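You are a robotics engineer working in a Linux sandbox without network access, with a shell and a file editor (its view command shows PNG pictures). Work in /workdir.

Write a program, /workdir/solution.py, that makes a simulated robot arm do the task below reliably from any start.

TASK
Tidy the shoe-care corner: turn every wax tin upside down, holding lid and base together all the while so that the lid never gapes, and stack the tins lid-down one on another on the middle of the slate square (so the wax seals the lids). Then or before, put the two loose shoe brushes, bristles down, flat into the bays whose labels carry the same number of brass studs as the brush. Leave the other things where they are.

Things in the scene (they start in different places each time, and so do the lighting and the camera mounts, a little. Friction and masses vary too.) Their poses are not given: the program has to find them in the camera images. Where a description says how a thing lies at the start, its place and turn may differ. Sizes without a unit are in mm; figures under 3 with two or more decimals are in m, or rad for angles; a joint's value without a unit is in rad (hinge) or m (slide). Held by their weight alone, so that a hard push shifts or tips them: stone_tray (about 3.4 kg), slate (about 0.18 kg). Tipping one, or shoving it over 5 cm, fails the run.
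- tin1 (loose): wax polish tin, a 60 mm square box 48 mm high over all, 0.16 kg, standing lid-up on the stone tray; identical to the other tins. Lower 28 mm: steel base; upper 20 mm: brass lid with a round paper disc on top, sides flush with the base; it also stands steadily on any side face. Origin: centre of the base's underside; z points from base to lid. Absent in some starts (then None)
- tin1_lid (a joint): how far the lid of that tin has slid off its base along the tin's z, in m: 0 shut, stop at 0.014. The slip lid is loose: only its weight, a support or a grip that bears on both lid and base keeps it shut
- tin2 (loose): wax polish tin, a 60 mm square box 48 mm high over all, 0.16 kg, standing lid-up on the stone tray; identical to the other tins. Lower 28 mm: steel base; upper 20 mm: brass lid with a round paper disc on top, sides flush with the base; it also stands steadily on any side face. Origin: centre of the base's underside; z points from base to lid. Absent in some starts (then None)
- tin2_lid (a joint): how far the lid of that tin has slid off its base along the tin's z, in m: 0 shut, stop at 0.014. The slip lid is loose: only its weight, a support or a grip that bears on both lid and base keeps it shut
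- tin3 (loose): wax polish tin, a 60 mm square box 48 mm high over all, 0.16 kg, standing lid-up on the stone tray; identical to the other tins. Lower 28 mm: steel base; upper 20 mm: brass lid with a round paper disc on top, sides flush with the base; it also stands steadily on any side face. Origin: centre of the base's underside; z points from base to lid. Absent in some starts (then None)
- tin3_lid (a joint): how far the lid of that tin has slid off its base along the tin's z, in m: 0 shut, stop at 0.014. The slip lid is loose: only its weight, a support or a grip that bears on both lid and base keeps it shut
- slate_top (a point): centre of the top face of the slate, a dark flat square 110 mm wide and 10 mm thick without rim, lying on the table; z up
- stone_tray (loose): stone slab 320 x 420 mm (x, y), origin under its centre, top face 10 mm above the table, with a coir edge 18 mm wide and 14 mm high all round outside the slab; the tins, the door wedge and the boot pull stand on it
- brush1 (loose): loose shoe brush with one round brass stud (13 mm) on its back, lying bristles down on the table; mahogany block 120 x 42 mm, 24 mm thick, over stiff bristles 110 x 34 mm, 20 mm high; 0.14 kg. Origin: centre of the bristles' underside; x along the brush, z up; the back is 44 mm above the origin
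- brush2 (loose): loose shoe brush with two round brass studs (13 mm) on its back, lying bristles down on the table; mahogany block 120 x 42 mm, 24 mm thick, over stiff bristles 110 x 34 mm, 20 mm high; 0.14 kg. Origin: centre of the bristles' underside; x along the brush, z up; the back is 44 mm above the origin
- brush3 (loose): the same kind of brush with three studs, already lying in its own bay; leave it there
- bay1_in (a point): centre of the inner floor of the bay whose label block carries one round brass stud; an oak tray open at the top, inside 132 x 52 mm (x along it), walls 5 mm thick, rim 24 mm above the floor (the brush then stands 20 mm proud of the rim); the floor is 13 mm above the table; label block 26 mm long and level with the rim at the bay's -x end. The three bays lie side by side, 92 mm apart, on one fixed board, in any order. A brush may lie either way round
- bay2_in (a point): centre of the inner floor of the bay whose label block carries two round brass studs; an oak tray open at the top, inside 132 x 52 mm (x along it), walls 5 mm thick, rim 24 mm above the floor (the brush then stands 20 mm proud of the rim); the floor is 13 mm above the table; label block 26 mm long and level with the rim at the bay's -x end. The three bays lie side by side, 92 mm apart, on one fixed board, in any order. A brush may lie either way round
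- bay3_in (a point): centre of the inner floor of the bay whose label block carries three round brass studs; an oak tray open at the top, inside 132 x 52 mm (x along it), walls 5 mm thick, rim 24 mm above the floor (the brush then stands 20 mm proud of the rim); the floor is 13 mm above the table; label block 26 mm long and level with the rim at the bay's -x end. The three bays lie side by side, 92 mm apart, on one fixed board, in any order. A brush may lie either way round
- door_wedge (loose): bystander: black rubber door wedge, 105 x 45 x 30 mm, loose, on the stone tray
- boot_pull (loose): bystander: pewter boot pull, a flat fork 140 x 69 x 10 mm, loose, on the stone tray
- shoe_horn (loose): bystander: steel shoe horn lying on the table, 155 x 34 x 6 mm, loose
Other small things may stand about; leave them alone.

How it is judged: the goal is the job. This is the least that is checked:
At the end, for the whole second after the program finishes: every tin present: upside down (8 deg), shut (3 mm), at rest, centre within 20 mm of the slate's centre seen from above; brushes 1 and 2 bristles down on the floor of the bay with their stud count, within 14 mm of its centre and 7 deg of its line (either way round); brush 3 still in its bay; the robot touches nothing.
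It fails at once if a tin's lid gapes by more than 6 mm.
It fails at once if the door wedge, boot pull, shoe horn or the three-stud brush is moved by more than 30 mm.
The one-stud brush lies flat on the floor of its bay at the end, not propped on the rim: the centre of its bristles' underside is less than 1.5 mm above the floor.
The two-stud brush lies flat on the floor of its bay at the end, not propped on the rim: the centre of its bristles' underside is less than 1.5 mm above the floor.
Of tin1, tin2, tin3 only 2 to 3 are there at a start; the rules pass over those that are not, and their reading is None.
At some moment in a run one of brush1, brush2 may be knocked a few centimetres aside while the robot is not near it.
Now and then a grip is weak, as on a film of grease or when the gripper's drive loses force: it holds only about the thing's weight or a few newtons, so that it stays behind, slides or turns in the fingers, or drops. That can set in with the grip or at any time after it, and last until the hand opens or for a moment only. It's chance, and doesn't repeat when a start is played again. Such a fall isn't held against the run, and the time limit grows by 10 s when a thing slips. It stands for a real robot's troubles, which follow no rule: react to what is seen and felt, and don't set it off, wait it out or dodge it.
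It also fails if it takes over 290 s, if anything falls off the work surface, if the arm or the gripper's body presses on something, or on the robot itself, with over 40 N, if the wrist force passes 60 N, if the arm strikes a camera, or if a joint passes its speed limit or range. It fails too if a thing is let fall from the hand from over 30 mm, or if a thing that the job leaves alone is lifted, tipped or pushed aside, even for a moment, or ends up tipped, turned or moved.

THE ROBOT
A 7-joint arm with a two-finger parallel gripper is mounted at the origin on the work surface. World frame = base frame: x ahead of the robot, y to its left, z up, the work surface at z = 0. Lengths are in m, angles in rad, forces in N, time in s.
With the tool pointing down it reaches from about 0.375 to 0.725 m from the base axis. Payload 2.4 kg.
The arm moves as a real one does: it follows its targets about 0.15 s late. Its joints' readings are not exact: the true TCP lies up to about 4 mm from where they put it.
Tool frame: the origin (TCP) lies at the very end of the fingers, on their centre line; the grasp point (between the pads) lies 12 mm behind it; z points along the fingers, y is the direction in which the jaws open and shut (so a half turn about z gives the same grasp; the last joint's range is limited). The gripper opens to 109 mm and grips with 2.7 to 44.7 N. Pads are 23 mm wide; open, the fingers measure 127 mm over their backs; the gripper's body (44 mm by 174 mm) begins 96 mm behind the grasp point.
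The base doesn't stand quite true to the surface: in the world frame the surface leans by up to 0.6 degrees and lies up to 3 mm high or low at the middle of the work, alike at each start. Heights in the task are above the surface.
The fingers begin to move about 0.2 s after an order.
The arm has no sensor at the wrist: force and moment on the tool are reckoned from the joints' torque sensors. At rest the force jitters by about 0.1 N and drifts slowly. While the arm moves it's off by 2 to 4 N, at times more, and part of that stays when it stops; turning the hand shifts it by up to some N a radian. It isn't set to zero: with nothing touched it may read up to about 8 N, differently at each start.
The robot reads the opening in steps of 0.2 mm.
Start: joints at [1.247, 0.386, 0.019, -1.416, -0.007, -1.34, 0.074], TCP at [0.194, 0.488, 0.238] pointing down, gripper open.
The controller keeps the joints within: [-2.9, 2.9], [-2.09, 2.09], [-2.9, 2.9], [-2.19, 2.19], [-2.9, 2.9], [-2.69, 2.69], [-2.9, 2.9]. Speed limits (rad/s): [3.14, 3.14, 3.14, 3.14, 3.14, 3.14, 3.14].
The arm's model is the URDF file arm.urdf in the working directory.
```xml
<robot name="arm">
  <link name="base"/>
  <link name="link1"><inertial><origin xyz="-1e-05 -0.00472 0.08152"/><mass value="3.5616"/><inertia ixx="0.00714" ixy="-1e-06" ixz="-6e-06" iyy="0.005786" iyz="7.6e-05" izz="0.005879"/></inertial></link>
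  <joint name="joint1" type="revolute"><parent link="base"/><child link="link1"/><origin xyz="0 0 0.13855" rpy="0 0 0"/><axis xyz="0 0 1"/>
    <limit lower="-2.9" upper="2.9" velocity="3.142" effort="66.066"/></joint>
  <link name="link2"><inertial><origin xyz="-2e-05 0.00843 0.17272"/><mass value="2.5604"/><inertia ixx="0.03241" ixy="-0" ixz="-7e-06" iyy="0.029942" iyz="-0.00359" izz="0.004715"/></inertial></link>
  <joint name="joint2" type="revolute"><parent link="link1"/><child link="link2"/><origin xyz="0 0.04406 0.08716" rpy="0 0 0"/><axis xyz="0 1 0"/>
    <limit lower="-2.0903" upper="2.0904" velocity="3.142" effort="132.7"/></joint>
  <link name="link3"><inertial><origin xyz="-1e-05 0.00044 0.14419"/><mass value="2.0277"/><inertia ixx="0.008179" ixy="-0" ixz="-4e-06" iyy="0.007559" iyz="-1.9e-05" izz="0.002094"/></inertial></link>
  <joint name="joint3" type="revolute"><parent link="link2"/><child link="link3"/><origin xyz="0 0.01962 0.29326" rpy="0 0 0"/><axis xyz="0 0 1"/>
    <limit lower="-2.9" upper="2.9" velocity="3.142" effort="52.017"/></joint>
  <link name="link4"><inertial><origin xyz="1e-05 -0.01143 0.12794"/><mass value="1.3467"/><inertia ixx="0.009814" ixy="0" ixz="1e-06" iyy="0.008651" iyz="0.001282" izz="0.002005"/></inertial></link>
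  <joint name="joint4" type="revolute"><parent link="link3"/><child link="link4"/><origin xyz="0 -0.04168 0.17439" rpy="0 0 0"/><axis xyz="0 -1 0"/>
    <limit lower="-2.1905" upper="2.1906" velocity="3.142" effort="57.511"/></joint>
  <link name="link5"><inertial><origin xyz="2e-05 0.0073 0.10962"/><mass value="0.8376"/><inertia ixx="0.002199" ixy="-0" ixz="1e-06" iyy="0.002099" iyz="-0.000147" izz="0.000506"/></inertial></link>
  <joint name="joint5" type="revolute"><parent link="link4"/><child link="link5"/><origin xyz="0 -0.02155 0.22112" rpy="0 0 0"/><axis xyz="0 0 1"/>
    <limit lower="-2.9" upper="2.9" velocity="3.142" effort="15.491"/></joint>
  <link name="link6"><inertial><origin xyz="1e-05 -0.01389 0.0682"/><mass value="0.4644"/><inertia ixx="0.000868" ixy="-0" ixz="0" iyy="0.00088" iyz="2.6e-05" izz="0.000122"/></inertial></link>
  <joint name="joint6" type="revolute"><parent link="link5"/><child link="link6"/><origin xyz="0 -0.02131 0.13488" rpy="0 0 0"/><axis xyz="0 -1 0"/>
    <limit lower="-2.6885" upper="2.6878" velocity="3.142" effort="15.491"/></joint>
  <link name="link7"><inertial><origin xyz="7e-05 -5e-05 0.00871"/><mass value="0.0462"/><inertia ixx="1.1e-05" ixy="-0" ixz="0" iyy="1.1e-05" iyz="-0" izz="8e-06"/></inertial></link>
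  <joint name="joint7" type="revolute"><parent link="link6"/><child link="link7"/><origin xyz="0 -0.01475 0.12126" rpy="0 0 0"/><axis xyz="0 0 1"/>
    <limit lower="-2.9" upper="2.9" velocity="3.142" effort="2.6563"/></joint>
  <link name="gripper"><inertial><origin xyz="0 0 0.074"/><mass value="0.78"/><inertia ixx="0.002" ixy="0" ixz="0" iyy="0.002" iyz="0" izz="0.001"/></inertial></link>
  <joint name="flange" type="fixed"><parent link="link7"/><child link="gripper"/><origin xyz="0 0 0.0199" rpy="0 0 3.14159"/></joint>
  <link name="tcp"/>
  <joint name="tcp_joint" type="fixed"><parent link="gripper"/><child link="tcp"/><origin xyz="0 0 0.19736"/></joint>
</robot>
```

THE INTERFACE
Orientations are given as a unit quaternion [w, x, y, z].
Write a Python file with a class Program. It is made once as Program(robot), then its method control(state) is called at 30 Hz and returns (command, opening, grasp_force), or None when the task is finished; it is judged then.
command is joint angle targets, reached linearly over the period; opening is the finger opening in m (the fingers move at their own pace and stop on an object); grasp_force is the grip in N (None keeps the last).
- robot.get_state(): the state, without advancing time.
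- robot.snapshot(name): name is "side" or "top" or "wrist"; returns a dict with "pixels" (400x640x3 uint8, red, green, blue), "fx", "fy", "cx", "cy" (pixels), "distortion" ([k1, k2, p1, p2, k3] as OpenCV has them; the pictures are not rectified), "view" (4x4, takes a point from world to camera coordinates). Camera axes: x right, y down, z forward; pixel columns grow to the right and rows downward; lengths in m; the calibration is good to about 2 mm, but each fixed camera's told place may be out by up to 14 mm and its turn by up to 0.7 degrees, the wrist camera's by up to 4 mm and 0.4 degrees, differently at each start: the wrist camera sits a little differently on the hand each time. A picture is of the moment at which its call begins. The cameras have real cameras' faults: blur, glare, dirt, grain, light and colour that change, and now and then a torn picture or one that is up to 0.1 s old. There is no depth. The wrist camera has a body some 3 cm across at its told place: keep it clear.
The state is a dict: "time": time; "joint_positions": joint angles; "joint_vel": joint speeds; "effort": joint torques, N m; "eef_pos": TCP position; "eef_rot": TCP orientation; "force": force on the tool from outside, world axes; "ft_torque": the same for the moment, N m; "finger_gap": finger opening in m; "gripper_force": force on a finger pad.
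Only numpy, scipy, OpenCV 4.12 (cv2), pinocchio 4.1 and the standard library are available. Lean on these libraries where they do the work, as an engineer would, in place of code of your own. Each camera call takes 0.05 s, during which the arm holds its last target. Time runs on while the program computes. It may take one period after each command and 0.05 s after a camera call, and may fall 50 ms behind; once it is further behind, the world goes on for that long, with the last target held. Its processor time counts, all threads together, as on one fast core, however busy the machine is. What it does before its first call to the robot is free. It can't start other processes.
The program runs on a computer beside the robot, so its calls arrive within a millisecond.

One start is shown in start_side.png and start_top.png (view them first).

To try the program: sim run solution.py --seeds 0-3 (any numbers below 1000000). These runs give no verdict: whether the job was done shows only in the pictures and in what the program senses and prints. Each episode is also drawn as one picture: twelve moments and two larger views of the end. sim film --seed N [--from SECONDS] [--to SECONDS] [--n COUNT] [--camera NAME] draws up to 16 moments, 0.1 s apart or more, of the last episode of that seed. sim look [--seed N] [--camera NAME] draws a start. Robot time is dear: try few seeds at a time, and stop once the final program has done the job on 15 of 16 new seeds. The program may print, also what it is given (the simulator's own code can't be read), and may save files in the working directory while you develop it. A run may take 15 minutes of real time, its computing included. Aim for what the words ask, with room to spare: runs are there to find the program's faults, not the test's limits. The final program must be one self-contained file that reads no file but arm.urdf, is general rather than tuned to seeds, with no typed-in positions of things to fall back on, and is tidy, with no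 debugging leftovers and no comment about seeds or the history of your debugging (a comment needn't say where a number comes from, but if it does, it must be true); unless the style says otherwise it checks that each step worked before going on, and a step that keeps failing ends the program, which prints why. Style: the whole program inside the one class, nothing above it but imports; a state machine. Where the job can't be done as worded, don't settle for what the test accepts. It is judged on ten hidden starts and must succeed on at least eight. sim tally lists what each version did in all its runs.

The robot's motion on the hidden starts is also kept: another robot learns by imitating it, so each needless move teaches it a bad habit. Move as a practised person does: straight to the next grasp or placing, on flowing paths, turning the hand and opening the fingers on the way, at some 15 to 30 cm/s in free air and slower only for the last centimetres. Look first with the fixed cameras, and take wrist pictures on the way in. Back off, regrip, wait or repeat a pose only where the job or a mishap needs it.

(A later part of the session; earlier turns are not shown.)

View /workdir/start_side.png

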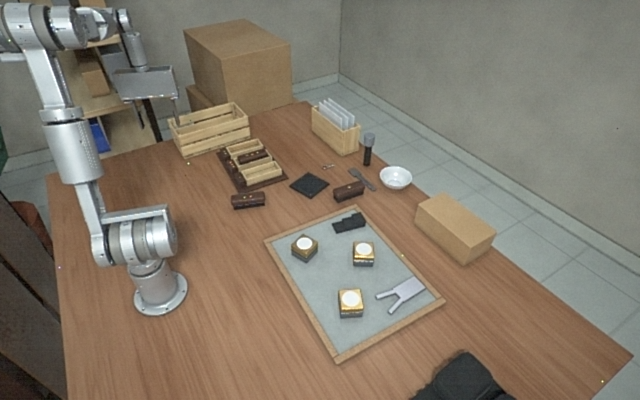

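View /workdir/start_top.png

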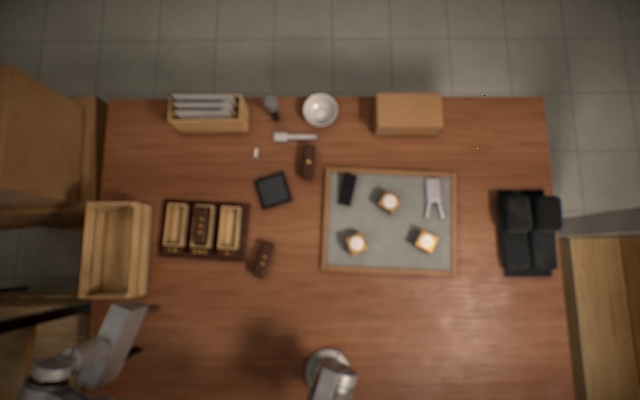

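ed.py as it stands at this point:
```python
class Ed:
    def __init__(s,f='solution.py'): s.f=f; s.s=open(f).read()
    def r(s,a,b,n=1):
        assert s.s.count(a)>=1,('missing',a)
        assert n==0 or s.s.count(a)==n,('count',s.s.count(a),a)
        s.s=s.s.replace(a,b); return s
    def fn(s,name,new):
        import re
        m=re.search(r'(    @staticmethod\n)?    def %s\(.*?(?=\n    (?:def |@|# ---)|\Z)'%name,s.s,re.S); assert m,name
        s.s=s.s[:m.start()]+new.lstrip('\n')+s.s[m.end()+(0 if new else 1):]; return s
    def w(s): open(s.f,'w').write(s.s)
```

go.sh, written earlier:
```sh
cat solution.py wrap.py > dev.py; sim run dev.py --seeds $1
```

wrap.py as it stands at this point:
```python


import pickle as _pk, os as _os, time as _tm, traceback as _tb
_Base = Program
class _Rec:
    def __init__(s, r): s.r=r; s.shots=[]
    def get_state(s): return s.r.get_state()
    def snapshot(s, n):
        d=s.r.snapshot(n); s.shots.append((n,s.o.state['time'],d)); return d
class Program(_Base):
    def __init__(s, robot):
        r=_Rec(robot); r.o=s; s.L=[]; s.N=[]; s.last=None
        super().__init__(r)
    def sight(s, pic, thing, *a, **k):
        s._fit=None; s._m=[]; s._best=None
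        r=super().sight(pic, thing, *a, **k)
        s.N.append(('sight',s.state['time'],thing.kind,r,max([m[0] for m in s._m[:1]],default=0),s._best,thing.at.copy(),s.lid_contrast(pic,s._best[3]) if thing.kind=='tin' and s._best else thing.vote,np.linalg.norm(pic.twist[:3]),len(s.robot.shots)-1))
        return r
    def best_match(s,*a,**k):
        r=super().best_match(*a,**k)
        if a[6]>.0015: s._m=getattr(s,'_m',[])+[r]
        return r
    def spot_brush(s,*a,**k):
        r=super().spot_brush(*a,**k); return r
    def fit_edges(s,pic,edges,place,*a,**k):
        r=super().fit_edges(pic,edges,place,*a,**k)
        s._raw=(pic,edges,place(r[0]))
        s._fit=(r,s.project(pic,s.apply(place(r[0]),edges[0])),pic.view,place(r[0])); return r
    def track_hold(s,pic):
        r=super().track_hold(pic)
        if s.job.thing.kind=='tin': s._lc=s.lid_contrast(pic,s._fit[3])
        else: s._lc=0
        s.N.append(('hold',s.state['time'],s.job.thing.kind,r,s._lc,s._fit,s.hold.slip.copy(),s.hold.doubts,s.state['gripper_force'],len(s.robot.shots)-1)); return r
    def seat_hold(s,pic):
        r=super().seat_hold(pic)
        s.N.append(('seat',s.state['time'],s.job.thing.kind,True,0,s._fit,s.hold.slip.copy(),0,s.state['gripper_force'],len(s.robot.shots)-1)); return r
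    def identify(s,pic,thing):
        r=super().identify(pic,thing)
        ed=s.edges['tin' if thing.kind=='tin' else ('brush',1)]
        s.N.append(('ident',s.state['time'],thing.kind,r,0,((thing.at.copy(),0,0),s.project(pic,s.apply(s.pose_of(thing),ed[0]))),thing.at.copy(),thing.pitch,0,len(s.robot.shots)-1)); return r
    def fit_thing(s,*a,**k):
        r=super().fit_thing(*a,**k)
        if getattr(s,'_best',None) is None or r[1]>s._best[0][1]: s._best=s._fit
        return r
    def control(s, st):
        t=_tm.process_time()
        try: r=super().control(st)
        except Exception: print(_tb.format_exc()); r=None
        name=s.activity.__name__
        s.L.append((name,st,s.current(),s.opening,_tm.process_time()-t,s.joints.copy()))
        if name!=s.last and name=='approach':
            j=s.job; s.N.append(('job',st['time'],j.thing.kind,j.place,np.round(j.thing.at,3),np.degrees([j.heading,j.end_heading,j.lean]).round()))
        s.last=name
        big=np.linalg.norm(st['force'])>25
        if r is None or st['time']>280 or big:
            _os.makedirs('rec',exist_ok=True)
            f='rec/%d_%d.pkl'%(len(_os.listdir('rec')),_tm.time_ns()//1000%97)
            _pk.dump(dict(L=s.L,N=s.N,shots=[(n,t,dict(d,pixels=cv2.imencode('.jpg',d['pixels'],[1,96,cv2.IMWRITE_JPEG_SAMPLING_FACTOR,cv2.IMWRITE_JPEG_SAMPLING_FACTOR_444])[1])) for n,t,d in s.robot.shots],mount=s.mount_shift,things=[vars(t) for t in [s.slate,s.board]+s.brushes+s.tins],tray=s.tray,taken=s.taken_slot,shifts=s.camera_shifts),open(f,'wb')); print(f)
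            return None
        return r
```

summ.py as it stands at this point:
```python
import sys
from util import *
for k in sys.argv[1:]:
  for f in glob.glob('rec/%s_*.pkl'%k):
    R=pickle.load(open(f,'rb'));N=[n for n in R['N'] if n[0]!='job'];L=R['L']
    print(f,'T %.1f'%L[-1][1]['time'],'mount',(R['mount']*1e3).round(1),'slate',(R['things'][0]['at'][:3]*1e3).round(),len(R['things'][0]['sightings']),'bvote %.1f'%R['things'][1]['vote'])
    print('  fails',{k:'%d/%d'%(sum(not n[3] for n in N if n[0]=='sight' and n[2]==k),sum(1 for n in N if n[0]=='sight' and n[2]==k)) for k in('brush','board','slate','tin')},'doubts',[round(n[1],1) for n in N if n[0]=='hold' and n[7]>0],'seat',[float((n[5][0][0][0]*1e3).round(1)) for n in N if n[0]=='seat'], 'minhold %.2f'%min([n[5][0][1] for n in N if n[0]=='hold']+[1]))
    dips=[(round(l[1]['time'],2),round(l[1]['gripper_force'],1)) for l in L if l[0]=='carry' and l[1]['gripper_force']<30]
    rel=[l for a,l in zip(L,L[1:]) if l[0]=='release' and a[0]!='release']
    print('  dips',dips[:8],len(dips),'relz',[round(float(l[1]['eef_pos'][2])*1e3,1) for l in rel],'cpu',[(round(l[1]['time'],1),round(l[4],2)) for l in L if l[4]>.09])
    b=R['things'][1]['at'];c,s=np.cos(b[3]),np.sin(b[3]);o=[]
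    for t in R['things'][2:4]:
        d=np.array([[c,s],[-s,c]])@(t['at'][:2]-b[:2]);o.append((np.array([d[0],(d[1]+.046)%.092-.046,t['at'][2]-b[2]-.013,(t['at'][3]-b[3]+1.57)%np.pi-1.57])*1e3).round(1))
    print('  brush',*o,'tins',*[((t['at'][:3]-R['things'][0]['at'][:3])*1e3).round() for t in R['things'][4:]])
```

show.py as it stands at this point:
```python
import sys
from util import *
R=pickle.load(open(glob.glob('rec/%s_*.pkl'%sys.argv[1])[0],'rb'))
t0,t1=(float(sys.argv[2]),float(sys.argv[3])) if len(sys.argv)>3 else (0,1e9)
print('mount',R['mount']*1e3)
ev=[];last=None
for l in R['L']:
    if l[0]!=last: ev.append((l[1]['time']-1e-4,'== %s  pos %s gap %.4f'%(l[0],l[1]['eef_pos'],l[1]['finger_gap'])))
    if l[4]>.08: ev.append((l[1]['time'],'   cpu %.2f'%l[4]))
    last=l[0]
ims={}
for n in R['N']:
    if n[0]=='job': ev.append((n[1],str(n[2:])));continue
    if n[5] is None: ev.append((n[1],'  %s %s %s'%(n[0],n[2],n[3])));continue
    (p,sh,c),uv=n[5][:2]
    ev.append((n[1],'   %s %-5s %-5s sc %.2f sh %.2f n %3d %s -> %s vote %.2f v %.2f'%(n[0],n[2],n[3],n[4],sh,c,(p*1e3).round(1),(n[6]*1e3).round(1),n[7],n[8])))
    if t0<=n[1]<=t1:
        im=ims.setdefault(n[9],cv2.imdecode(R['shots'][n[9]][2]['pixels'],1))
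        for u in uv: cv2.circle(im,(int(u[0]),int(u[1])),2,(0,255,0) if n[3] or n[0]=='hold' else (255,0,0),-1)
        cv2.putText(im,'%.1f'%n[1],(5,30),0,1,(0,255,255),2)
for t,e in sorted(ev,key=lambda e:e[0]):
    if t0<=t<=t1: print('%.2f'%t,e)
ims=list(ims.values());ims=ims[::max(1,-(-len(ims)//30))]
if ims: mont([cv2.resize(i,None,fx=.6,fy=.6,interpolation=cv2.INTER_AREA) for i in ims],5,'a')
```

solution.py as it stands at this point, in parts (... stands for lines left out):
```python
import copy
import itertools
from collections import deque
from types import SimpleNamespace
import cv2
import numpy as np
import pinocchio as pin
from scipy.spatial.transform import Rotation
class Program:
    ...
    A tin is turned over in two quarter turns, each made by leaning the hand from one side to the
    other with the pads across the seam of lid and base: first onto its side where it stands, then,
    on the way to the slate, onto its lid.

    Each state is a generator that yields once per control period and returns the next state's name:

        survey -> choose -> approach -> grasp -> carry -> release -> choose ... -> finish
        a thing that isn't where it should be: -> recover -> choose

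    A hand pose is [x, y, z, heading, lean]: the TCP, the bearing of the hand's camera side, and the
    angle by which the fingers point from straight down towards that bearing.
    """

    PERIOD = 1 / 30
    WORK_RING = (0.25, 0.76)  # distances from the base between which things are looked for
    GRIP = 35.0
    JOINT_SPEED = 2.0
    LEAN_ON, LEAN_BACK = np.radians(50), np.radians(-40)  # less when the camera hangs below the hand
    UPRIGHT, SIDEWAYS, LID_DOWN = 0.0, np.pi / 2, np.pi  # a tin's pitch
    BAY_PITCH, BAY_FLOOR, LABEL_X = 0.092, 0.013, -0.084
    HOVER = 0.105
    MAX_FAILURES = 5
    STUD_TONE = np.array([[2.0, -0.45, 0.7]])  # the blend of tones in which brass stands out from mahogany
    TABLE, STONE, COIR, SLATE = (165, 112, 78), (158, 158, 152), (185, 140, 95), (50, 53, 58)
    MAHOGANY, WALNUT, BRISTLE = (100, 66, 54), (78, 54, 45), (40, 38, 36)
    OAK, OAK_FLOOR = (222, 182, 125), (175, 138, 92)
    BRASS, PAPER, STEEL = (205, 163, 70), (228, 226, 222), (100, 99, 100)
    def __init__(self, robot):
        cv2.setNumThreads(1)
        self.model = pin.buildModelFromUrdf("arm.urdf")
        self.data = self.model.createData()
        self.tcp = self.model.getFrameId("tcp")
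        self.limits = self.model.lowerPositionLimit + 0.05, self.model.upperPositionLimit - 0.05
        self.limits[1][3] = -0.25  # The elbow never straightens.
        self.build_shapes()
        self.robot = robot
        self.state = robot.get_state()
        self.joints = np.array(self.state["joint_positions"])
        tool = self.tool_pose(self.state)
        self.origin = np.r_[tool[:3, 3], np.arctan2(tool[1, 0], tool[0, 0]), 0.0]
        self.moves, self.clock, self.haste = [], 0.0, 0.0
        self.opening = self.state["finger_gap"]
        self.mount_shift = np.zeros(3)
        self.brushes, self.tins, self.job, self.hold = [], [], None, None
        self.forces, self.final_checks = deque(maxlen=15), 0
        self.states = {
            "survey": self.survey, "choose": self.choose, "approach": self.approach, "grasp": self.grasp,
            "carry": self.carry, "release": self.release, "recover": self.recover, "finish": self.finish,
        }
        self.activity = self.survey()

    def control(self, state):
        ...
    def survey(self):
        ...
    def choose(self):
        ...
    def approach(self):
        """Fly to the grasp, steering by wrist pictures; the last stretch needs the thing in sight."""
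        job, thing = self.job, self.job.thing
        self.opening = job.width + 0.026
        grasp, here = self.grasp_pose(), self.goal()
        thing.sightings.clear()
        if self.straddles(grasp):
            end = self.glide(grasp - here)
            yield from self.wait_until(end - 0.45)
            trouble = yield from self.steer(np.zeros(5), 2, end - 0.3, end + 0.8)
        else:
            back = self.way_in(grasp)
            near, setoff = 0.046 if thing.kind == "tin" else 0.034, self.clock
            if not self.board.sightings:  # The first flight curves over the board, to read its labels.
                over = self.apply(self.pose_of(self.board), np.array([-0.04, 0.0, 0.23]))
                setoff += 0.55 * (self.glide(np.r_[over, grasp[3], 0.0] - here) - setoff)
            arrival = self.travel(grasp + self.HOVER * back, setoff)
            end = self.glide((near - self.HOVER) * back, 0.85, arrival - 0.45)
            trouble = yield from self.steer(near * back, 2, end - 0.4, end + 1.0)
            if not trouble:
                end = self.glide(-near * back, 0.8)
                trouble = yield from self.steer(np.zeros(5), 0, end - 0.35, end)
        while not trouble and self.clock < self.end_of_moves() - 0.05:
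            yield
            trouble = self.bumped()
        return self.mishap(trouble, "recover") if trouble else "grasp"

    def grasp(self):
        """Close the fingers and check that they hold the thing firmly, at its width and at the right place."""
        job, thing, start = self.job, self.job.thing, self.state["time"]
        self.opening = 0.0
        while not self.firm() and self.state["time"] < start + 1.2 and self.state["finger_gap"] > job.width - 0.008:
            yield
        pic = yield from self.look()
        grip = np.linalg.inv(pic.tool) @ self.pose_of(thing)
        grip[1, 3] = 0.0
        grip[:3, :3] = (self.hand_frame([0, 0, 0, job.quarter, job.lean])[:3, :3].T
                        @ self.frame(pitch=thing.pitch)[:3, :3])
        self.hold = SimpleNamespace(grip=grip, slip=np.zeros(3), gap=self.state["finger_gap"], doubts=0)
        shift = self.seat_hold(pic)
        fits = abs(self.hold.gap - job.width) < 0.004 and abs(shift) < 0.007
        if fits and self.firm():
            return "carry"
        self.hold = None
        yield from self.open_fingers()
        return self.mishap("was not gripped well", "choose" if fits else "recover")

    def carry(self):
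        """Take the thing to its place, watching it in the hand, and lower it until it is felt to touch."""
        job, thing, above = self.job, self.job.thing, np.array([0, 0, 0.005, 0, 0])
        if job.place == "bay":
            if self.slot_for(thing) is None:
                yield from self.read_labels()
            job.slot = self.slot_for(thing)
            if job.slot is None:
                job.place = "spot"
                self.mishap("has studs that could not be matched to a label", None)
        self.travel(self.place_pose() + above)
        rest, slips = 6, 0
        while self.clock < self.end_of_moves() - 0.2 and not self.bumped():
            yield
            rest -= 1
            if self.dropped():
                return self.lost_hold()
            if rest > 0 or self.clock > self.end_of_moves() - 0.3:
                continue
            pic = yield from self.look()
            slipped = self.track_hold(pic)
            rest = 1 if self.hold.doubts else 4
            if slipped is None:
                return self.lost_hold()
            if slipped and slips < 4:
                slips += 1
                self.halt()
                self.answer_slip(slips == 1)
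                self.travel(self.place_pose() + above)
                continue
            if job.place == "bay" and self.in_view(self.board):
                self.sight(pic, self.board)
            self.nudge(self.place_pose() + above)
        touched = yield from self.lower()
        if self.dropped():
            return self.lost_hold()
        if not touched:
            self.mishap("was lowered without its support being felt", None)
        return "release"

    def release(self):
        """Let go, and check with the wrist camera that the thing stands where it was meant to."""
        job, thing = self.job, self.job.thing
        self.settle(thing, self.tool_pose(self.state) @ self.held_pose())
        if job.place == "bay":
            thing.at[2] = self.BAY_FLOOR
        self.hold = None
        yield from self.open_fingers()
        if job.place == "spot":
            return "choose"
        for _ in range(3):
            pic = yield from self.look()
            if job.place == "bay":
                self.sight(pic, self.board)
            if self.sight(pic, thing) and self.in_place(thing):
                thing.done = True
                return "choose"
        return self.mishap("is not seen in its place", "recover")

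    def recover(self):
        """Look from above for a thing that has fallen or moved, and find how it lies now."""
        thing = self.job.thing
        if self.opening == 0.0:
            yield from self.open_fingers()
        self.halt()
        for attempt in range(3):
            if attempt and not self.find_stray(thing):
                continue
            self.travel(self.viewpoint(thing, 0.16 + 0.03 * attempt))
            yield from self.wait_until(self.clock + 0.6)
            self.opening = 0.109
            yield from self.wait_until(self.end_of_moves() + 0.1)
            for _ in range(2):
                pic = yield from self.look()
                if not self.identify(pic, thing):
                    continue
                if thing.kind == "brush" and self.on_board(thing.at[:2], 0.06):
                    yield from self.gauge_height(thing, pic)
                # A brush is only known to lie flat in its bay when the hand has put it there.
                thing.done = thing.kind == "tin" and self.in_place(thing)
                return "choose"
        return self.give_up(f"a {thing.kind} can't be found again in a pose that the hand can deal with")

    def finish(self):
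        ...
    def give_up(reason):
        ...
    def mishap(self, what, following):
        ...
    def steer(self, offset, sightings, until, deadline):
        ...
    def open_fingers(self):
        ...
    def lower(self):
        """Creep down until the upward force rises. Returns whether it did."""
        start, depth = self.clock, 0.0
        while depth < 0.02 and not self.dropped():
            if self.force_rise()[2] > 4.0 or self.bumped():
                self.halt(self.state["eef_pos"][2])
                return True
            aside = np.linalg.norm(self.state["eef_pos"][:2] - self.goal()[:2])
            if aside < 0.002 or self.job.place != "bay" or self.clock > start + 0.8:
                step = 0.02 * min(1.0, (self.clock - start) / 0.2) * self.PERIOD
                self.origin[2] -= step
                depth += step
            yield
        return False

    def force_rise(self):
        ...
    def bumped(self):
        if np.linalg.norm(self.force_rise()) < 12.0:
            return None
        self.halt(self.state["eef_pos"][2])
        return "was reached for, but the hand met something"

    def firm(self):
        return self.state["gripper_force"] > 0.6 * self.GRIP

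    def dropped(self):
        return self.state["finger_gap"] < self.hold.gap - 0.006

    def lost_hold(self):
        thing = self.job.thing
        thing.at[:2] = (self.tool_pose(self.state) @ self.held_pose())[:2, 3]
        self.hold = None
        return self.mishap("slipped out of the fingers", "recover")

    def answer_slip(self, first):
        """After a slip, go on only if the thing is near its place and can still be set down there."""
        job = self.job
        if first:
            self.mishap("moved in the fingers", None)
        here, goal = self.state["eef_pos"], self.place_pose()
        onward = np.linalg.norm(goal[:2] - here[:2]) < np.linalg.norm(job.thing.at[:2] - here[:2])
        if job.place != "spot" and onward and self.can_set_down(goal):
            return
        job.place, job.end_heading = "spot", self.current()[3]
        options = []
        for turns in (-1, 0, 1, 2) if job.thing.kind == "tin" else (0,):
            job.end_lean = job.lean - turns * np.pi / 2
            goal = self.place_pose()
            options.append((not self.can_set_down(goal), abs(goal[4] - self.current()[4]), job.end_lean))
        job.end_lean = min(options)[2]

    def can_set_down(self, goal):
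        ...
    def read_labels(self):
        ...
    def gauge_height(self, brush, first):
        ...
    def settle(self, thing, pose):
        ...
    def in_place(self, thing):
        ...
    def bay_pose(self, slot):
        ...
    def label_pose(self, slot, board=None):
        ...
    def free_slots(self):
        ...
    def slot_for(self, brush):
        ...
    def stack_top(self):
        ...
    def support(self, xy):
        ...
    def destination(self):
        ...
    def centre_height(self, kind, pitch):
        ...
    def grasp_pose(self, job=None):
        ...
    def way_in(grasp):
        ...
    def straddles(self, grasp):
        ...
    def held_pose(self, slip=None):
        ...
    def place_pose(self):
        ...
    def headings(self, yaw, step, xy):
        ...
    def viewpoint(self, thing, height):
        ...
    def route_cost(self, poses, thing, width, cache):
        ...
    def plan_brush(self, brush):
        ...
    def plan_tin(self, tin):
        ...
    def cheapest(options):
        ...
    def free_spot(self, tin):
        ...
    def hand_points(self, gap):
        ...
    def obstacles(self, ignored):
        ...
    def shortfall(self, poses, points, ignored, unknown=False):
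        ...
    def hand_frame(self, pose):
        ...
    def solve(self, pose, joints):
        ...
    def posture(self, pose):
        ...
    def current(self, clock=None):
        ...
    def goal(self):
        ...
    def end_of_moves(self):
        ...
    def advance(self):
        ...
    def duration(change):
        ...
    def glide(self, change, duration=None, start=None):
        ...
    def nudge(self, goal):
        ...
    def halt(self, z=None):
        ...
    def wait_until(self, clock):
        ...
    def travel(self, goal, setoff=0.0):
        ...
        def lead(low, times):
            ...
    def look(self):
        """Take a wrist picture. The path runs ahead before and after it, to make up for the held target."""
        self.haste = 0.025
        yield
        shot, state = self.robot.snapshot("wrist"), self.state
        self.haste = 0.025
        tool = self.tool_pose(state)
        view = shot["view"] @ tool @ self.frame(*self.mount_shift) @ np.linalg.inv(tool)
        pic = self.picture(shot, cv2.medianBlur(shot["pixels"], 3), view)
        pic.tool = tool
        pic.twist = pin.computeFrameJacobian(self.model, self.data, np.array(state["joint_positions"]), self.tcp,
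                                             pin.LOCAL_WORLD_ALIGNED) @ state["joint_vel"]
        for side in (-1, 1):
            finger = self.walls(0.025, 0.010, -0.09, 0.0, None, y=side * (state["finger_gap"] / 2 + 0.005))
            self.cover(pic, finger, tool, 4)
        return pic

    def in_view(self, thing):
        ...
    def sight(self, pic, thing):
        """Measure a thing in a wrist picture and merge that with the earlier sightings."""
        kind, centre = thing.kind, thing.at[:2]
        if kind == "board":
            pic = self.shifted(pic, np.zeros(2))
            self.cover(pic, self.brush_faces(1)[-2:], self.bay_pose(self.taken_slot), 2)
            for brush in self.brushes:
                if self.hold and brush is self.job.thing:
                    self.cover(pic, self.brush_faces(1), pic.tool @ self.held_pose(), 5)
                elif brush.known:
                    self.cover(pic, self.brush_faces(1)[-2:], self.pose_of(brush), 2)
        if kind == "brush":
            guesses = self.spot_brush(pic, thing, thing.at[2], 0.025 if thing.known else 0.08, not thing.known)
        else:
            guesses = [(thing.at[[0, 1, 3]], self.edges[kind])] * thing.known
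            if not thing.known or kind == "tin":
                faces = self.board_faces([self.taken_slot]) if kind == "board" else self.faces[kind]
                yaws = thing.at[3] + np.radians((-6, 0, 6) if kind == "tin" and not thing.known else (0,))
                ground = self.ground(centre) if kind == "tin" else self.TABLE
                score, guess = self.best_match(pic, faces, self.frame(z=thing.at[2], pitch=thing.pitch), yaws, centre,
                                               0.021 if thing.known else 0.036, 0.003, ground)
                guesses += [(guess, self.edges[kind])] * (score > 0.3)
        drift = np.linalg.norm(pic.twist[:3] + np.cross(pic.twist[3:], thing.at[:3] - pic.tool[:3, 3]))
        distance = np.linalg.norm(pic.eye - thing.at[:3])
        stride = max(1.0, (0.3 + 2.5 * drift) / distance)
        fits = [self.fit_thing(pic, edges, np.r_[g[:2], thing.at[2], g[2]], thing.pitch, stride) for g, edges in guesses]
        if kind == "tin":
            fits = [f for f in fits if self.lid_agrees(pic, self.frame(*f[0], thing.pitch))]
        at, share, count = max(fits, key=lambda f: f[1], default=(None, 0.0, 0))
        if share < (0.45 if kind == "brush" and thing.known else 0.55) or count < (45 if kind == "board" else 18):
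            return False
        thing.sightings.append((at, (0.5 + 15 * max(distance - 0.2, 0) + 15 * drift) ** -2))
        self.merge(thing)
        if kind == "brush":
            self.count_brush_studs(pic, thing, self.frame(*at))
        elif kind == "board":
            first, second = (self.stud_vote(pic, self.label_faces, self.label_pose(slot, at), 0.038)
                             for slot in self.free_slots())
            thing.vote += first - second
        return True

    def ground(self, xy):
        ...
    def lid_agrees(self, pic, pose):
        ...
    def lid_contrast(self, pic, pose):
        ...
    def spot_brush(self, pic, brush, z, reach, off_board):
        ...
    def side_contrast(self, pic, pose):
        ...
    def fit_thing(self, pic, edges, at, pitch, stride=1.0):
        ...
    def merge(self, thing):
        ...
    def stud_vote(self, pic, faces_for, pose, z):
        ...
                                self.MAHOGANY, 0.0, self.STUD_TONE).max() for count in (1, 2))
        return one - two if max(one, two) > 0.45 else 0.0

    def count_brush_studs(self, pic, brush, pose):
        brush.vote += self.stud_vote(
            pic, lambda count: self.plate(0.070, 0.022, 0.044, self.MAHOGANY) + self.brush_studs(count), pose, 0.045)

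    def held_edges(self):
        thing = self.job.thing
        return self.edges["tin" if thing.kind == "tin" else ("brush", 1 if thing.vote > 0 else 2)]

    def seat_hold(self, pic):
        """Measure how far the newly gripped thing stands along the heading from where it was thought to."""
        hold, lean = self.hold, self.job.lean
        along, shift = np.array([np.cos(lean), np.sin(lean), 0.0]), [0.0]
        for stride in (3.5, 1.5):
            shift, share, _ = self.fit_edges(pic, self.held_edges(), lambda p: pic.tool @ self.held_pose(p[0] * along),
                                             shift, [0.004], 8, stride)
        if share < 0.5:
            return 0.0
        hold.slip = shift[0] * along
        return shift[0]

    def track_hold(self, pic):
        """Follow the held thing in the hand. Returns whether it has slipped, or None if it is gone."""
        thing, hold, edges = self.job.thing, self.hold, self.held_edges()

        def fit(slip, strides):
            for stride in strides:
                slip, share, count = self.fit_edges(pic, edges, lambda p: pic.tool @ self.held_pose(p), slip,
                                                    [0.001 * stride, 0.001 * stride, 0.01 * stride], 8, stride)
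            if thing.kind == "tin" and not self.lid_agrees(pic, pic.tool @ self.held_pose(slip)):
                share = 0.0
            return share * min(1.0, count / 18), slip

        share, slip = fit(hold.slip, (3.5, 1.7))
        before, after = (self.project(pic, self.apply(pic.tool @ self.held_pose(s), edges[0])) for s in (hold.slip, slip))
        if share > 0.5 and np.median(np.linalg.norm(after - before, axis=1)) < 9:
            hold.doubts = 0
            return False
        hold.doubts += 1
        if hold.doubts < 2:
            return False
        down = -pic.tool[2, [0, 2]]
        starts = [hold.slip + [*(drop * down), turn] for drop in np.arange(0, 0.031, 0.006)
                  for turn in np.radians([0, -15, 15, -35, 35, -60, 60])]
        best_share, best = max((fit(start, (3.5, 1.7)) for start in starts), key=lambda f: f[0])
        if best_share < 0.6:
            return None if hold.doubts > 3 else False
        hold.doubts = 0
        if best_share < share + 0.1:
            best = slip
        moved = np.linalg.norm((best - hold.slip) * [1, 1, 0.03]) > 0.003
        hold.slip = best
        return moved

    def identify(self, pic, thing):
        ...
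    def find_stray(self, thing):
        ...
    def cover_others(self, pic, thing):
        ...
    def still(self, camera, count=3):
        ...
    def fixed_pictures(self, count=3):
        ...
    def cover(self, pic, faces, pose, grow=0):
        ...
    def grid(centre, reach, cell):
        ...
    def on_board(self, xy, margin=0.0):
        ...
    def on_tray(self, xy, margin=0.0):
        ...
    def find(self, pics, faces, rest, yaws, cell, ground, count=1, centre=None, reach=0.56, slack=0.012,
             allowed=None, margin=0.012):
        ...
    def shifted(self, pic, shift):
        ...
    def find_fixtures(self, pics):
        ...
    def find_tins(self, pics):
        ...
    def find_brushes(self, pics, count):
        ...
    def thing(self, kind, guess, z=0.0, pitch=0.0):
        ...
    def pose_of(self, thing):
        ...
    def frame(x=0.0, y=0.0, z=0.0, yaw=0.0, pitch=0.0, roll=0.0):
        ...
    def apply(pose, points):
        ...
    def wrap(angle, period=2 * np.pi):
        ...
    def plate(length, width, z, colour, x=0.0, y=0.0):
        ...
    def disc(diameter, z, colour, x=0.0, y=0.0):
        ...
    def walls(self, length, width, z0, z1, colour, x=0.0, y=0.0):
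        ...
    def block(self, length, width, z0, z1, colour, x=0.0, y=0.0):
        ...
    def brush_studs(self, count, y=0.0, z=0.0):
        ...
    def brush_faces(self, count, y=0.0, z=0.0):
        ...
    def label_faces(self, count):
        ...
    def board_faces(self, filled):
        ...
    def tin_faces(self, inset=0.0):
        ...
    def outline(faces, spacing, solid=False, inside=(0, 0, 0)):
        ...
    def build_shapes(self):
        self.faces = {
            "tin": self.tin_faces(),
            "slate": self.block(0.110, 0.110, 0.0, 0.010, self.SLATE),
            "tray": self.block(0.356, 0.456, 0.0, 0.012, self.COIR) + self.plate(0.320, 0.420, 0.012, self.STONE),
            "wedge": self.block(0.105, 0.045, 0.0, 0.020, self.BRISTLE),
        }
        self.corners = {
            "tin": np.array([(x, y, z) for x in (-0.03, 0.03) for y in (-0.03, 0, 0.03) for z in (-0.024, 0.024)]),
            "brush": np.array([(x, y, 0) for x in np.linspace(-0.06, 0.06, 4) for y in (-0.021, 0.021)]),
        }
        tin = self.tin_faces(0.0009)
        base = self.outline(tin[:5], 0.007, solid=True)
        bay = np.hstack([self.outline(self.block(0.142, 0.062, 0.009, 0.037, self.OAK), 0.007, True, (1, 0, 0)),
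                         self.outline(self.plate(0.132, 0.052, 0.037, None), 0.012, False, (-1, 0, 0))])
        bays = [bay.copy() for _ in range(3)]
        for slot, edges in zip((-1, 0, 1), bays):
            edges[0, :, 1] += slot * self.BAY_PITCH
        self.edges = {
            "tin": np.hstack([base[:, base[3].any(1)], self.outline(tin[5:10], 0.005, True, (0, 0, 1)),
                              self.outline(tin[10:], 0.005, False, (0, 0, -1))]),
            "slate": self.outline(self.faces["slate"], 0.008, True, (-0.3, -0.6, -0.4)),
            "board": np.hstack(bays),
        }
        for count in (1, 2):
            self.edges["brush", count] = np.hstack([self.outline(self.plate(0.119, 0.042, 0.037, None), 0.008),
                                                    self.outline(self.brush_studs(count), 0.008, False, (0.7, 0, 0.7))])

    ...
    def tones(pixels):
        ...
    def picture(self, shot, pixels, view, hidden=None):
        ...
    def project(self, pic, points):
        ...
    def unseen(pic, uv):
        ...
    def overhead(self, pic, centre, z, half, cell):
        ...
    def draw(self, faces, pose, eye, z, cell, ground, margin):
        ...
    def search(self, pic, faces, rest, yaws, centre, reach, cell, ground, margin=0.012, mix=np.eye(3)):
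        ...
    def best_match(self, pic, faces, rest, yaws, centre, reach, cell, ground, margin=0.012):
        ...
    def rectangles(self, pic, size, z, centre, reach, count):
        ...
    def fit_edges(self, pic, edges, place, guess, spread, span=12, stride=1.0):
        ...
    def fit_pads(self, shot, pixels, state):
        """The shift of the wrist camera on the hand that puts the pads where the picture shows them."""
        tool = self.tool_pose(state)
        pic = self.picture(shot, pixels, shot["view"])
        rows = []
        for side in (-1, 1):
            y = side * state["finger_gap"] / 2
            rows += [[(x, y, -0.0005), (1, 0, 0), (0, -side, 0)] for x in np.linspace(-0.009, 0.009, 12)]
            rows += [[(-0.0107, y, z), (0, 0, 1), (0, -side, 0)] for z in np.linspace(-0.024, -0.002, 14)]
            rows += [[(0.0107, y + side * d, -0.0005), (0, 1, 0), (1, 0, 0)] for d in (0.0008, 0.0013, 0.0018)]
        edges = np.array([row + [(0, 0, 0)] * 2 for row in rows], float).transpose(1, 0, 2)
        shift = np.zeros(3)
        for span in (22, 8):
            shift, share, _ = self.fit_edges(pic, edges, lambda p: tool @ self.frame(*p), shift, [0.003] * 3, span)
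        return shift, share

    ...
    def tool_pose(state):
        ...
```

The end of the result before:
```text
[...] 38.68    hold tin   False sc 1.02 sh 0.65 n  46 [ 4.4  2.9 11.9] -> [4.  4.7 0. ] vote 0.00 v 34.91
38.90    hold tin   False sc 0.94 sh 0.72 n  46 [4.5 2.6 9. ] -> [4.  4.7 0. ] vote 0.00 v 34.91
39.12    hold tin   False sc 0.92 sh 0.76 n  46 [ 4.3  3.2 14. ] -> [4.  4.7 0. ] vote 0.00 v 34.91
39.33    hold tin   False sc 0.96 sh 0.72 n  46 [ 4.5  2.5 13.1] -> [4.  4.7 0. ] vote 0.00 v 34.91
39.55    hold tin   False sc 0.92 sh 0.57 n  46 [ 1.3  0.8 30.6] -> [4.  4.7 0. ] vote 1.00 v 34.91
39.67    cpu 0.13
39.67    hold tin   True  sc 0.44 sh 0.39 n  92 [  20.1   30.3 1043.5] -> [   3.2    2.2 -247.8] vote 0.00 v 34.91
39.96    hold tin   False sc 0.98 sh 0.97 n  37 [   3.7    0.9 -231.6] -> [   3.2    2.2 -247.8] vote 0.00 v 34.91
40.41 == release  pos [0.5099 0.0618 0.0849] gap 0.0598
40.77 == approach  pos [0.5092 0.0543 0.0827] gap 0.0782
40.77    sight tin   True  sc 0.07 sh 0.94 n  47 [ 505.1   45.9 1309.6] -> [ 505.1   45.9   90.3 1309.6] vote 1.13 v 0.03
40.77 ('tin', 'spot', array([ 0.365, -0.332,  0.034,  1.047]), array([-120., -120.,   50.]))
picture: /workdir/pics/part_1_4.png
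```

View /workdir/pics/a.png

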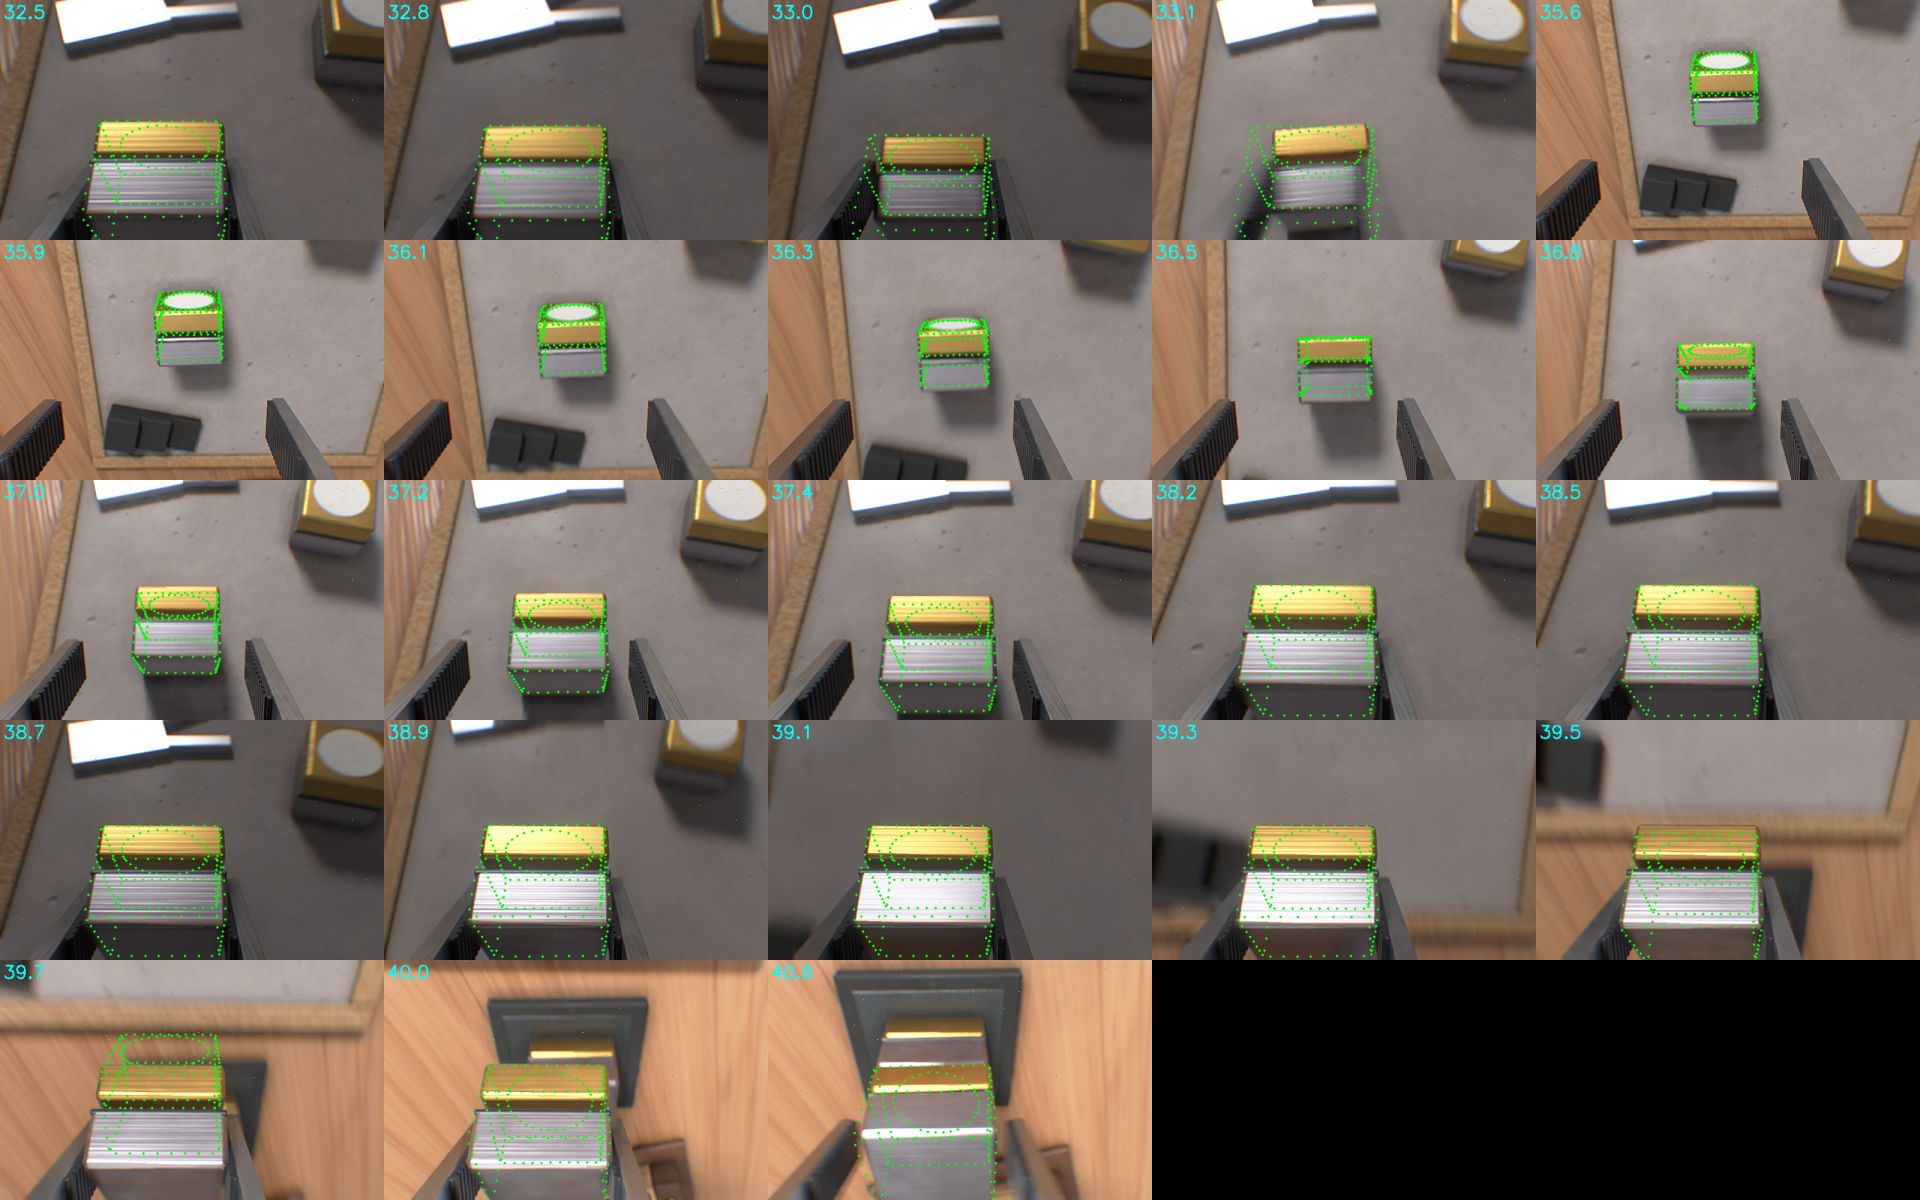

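```bash
cd /workdir; python3 - <<'E'
from ed import Ed
e=Ed()
e.r('''"carry": self.carry, "release": self.release, "recover": self.recover, "finish": self.finish,''','''"carry": self.carry, "secure": self.secure, "release": self.release, "recover": self.recover,
            "finish": self.finish,''')
e.r('''        a thing that isn't where it should be: -> recover -> choose
''','''        a grip that weakens or slips:          carry -> secure -> carry or release
        a thing that isn't where it should be: -> recover -> choose
''')
e.r('''        self.opening = 0.0
        while not self.firm() and self.state["time"] < start + 1.2 and self.state["finger_gap"] > job.width - 0.008:
            yield
''','''        self.opening, pressing = 0.0, 0
        while not self.firm() and pressing < 4 and self.state["time"] < start + 1.0:
            yield
            pressing += self.state["finger_gap"] < job.width + 0.001
''')
e.r('''gap=self.state["finger_gap"], doubts=0)''','''gap=self.state["finger_gap"],
                                    taken_at=self.measured(), weak=False, stops=0)''')
e.r("self.GRIP\n\n    def dropped","self.GRIP\n\n    def dropped").r("> 0.6 * self.GRIP","> 0.7 * self.GRIP")
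a=e.s.index("        rest, slips = 6, 0");b=e.s.index("    def release(self)")
e.s=e.s[:a]+'''        rest, doubts = 5, 0
        while self.clock < self.end_of_moves() - 0.2 and not self.bumped():
            yield
            rest -= 1
            if self.dropped():
                return self.lost_hold()
            if (doubts >= 2 or not (self.firm() or hold.weak)) and hold.stops < 4:
                return "secure"
            if rest > 0 or self.clock > self.end_of_moves() - 0.3:
                continue
            pic = yield from self.look()
            doubts = 0 if self.hold_steady(pic) else doubts + 1
            rest = 1 if doubts == 1 else 4
            if job.place == "bay" and self.in_view(self.board):
                self.sight(pic, self.board)
            self.nudge(self.place_pose() + above)
        touched = yield from self.lower()
        if self.dropped():
            return self.lost_hold()
        if self.firm() and not touched:
            self.mishap("was lowered without its support being felt", None)
        return "release"

    def secure(self):
        """The grip has weakened or the thing has shifted: stop and look, then go on or set it down."""
        job, hold = self.job, self.hold
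        hold.stops += 1
        gone = self.measured() - hold.taken_at
        barely_lifted = np.linalg.norm(gone[:3]) < 0.015 and np.abs(gone[3:]).max() < 0.2
        self.halt(self.measured() if barely_lifted else None)
        for _ in range(2):
            pic = yield from self.look()
            if self.dropped():
                return self.lost_hold()
            moved = not self.hold_steady(pic) and self.refit_hold(pic)
            if moved or self.hold_steady(pic):
                break
        if self.firm() and not moved:
            return "carry"
        if not hold.weak:
            self.mishap("shifted in the fingers" if moved else "is held too weakly", None)
        hold.weak = True
        if not barely_lifted:
            self.choose_way_down()
            return "carry"
        job.place, end = "spot", self.glide(hold.taken_at - self.goal(), 0.3)
        while self.clock < end + 0.1 and self.force_rise()[2] < 4.0:
            yield
        self.halt(self.measured())
        self.hold = None
        yield from self.open_fingers()
        job.thing.known = True
        return "choose"

'''+e.s[b:]
e.r("job, thing, above = self.job, self.job.thing, np.array([0, 0, 0.005, 0, 0])","job, thing, hold, above = self.job, self.job.thing, self.hold, np.array([0, 0, 0.005, 0, 0])")
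e.r('''        job.place, end = "spot", self.glide''','''        end = self.glide''')
e.r('''        if self.opening == 0.0:
            yield from self.open_fingers()
        self.halt()
''','''        self.halt()
        if self.opening == 0.0:
            yield from self.open_fingers()
''')
e.r('''    def answer_slip(self, first):
        """After a slip, go on only if the thing is near its place and can still be set down there."""
        job = self.job
        if first:
            self.mishap("moved in the fingers", None)
''','''    def choose_way_down(self):
        """After a slip, go on only if the thing is near its place and can still be set down there."""
        job = self.job
''')
e.r("while depth < 0.02 and not","while depth < (0.02 if self.firm() else 0.008) and not")
e.r('''                self.halt(self.state["eef_pos"][2])
                return True''','''                self.halt(self.current() + [0, 0, self.measured()[2] - self.current()[2], 0, 0])
                return True''').r('''self.halt(self.state["eef_pos"][2])''','self.halt(self.measured())')
e.fn('halt','''
    def halt(self, pose=None):
        """Drop the rest of the path, and stay at pose or at the pose last commanded."""
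        self.origin, self.moves = self.current() if pose is None else pose, []

    def measured(self):
        """The hand pose that the joints' readings give."""
        tool, heading = self.tool_pose(self.state), self.current()[3]
        heading += self.wrap(np.arctan2(tool[0, 1], -tool[1, 1]) - heading)
        return np.r_[tool[:3, 3], heading, np.arcsin(tool[2, 0])]
''')
e.r('''        tool = self.tool_pose(state)
        view = shot["view"] @ tool @ self.frame(*self.mount_shift) @ np.linalg.inv(tool)
''','''        tool = np.linalg.inv(self.camera @ shot["view"])
        view = shot["view"] @ tool @ self.frame(*self.mount_shift) @ np.linalg.inv(tool)
''')
e.r('''        self.edges = {
            "tin": np.hstack([base[:, base[3].any(1)], self.outline(tin[5:10], 0.005, True, (0, 0, 1)),
                              self.outline(tin[10:], 0.005, False, (0, 0, -1))]),''','''        self.edges = {
            "lid": lid,
            "tin": np.hstack([base[:, base[3].any(1)], lid]),''').r("        bay = np.hstack(","        lid = np.hstack([self.outline(tin[5:10], 0.004, True, (0, 0, 1)), self.outline(tin[10:], 0.005, False, (0, 0, -1))])\n        bay = np.hstack(")
e.fn('held_edges','''
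    def edges_of(self, thing):
        """A thing's edge model. On its side a tin may be a little ajar, so there the lid alone counts."""
        if thing.kind == "brush":
            return self.edges["brush", 1 if thing.vote > 0 else 2]
        return self.edges["lid" if thing.pitch == self.SIDEWAYS else thing.kind]
''')
e.r("self.held_edges()","self.edges_of(self.job.thing)",0).r("self.edges[kind])]","self.edges_of(thing))]",2)
e.fn('track_hold','''
    def fit_hold(self, pic, edges, slip, strides):
        """Fit the held thing's slip, starting from a guess. Returns the fit's merit and the slip."""
        for stride in strides:
            slip, share, count = self.fit_edges(pic, edges, lambda p: pic.tool @ self.held_pose(p), slip,
                                                np.array([0.001, 0.001, 0.01]) * stride, 8, stride)
        if self.job.thing.kind == "tin" and not self.lid_agrees(pic, pic.tool @ self.held_pose(slip)):
            share = 0.0
        return share * min(1.0, count / 16), slip

    def hold_steady(self, pic):
        """Whether the picture shows the held thing where it was in the hand."""
        edges = self.edges_of(self.job.thing)
        merit, slip = self.fit_hold(pic, edges, self.hold.slip, (1.7,))
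        before, after = (self.project(pic, self.apply(pic.tool @ self.held_pose(s), edges[0]))
                         for s in (self.hold.slip, slip))
        return merit > 0.55 and np.median(np.linalg.norm(after - before, axis=1)) < 8

    def refit_hold(self, pic):
        """Search for the held thing lower or turned in the hand. Returns whether it has clearly shifted."""
        thing, hold = self.job.thing, self.hold
        edges, down = self.edges["tin"] if thing.kind == "tin" else self.edges_of(thing), -pic.tool[2, [0, 2]]
        fits = [self.fit_hold(pic, edges, hold.slip + [*(drop * down), turn], (3.5, 1.7))
                for drop in np.arange(0, 0.031, 0.006) for turn in np.radians([0, -15, 15, -35, 35, -60, 60])]
        merit, slip = max(fits, key=lambda f: f[0] - 0.3 * abs(f[1][2] - hold.slip[2]))
        if merit < 0.7:
            return False
        moved = np.linalg.norm((slip - hold.slip) * [1, 1, 0.03]) > 0.003
        hold.slip = slip
        return moved
''')
e.w()
e=Ed('wrap.py')
a=e.s.index("    def track_hold");b=e.s.index("    def seat_hold")
e.s=e.s[:a]+'''    def hold_steady(s,pic):
        r=super().hold_steady(pic)
        s.N.append(('hold',s.state['time'],s.job.thing.kind,r,0,s._fit,s.hold.slip.copy(),int(not r),s.state['gripper_force'],len(s.robot.shots)-1)); return r
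    def refit_hold(s,pic):
        r=super().refit_hold(pic); T=pic.tool@s.held_pose()
        s.N.append(('refit',s.state['time'],s.job.thing.kind,r,0,((s.hold.slip,0,0),s.project(pic,s.apply(T,s.edges_of(s.job.thing)[0]))),s.hold.slip.copy(),0,s.state['gripper_force'],len(s.robot.shots)-1)); return r
'''+e.s[b:]
e.w()
Ed('summ.py').r("l[0]=='carry' and","l[0] in('carry','secure') and").r("dips[:8]","[d for a,d in zip([(0,)]+dips,dips) if d[0]-a[0]>.2]").w()
Ed('show.py').r("if n[3] or n[0]=='hold' else","if n[3] else").w()
E
sh go.sh 8-11 | grep -v drawn; python3 summ.py 13 14 15 16
```

```text
seed 8: ran (37.14 s, 1.01 s of it while the program computed)
  peaks (forces smoothed over 0.04 s; joint_speed as a share of its limit): {'wrist_N': 9.25, 'joint_speed': 0.77}
  printed:
    Done: 2 tins stacked lid-down, both brushes in their bays.
    rec/14_38.pkl
seed 9: ran (58.88 s, 1.81 s of it while the program computed)
  peaks (forces smoothed over 0.04 s; joint_speed as a share of its limit): {'wrist_N': 7.98, 'joint_speed': 0.75}
  printed:
    48.1 s: the tin is held too weakly.
    51.4 s: the tin is held too weakly.
    Done: 3 tins stacked lid-down, both brushes in their bays.
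    rec/16_84.pkl
seed 10: ran (50.78 s, 1.29 s of it while the program computed)
  peaks (forces smoothed over 0.04 s; joint_speed as a share of its limit): {'wrist_N': 6.88, 'joint_speed': 0.85}
  printed:
    Done: 3 tins stacked lid-down, both brushes in their bays.
    rec/15_3.pkl
seed 11: ran (38.58 s, 1.84 s of it while the program computed)
  peaks (forces smoothed over 0.04 s; joint_speed as a share of its limit): {'wrist_N': 10.96, 'joint_speed': 0.69}
  printed:
    Done: 2 tins stacked lid-down, both brushes in their bays.
    rec/13_40.pkl
4 run
rec/13_40.pkl T 36.7 mount [-3.9  1.6  1. ] slate [480.  75.   0.] 6 bvote 2.8
  fails {'brush': '0/13', 'board': '2/13', 'slate': '3/9', 'tin': '0/17'} doubts [] seat [-0.5, 0.1, 1.0, 0.1, 0.7, 0.4] minhold 0.90
  dips [] 0 relz [42.3, 44.7, 34.9, 24.3, 35.6, 71.6] cpu [(0.0, 1.63), (36.7, 0.25)]
  brush [ 0.3 -1.4 -0.  -1.4] [-0.4  0.3  0.  21.7] tins [ 0.  1. 83.] [-0.  1. 35.]
rec/14_38.pkl T 35.6 mount [-1.5 -1.3 -1.5] slate [532. 105.   0.] 8 bvote 2.0
  fails {'brush': '1/13', 'board': '3/14', 'slate': '0/8', 'tin': '0/17'} doubts [] seat [-0.5, -0.1, 0.7, -0.3, 0.9, -0.4] minhold 0.91
  dips [(33.46, 15.7)] 1 relz [42.1, 44.4, 34.7, 24.7, 35.5, 76.0] cpu [(0.0, 1.36), (35.6, 0.17)]
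  brush [-0.3 -0.1  0.  19.1] [-0.2 -3.7  0.  12.7] tins [-0. -0. 36.] [-1. -5. 88.]
rec/15_3.pkl T 49.1 mount [-3.2 -2.7  1.1] slate [536.  80.   0.] 6 bvote 2.0
  fails {'brush': '0/15', 'board': '2/22', 'slate': '0/6', 'tin': '0/28'} doubts [] seat [-0.6, -0.1, 0.9, 0.1, -0.4, 0.4, 1.3, 0.2] minhold 0.91
  dips [] 0 relz [41.8, 44.4, 34.8, 24.5, 32.8, 71.4, 34.8, 120.6] cpu [(0.0, 1.38), (49.1, 0.17)]
  brush [ 0.7 -0.7  0.   3.2] [-0.7 -0.1  0.  12.8] tins [ -0.   1. 131.] [ 1. -1. 81.] [-1. -1. 35.]
rec/16_84.pkl T 57.2 mount [-0.4  1.8 -1.7] slate [470. 173.   0.] 16 bvote -3.5
  fails {'brush': '0/14', 'board': '1/12', 'slate': '0/16', 'tin': '0/32'} doubts [] seat [-0.5, -0.2, 0.3, -0.5, 0.6, -0.2, 0.3, -0.1, -0.3, -0.2] minhold 0.81
  dips [(48.02, 15.8), (51.34, 11.1)] 25 relz [42.5, 44.5, 34.4, 24.3, 35.6, 72.0, 32.7, 37.6, 124.7] cpu [(0.0, 1.56), (57.2, 0.15)]
  brush [ 2.1 -0.3 -0.   4. ] [ 0.1  0.1 -0.   9.8] tins [-0. -0. 83.] [  0.  -1. 134.] [-1.  1. 35.]
```

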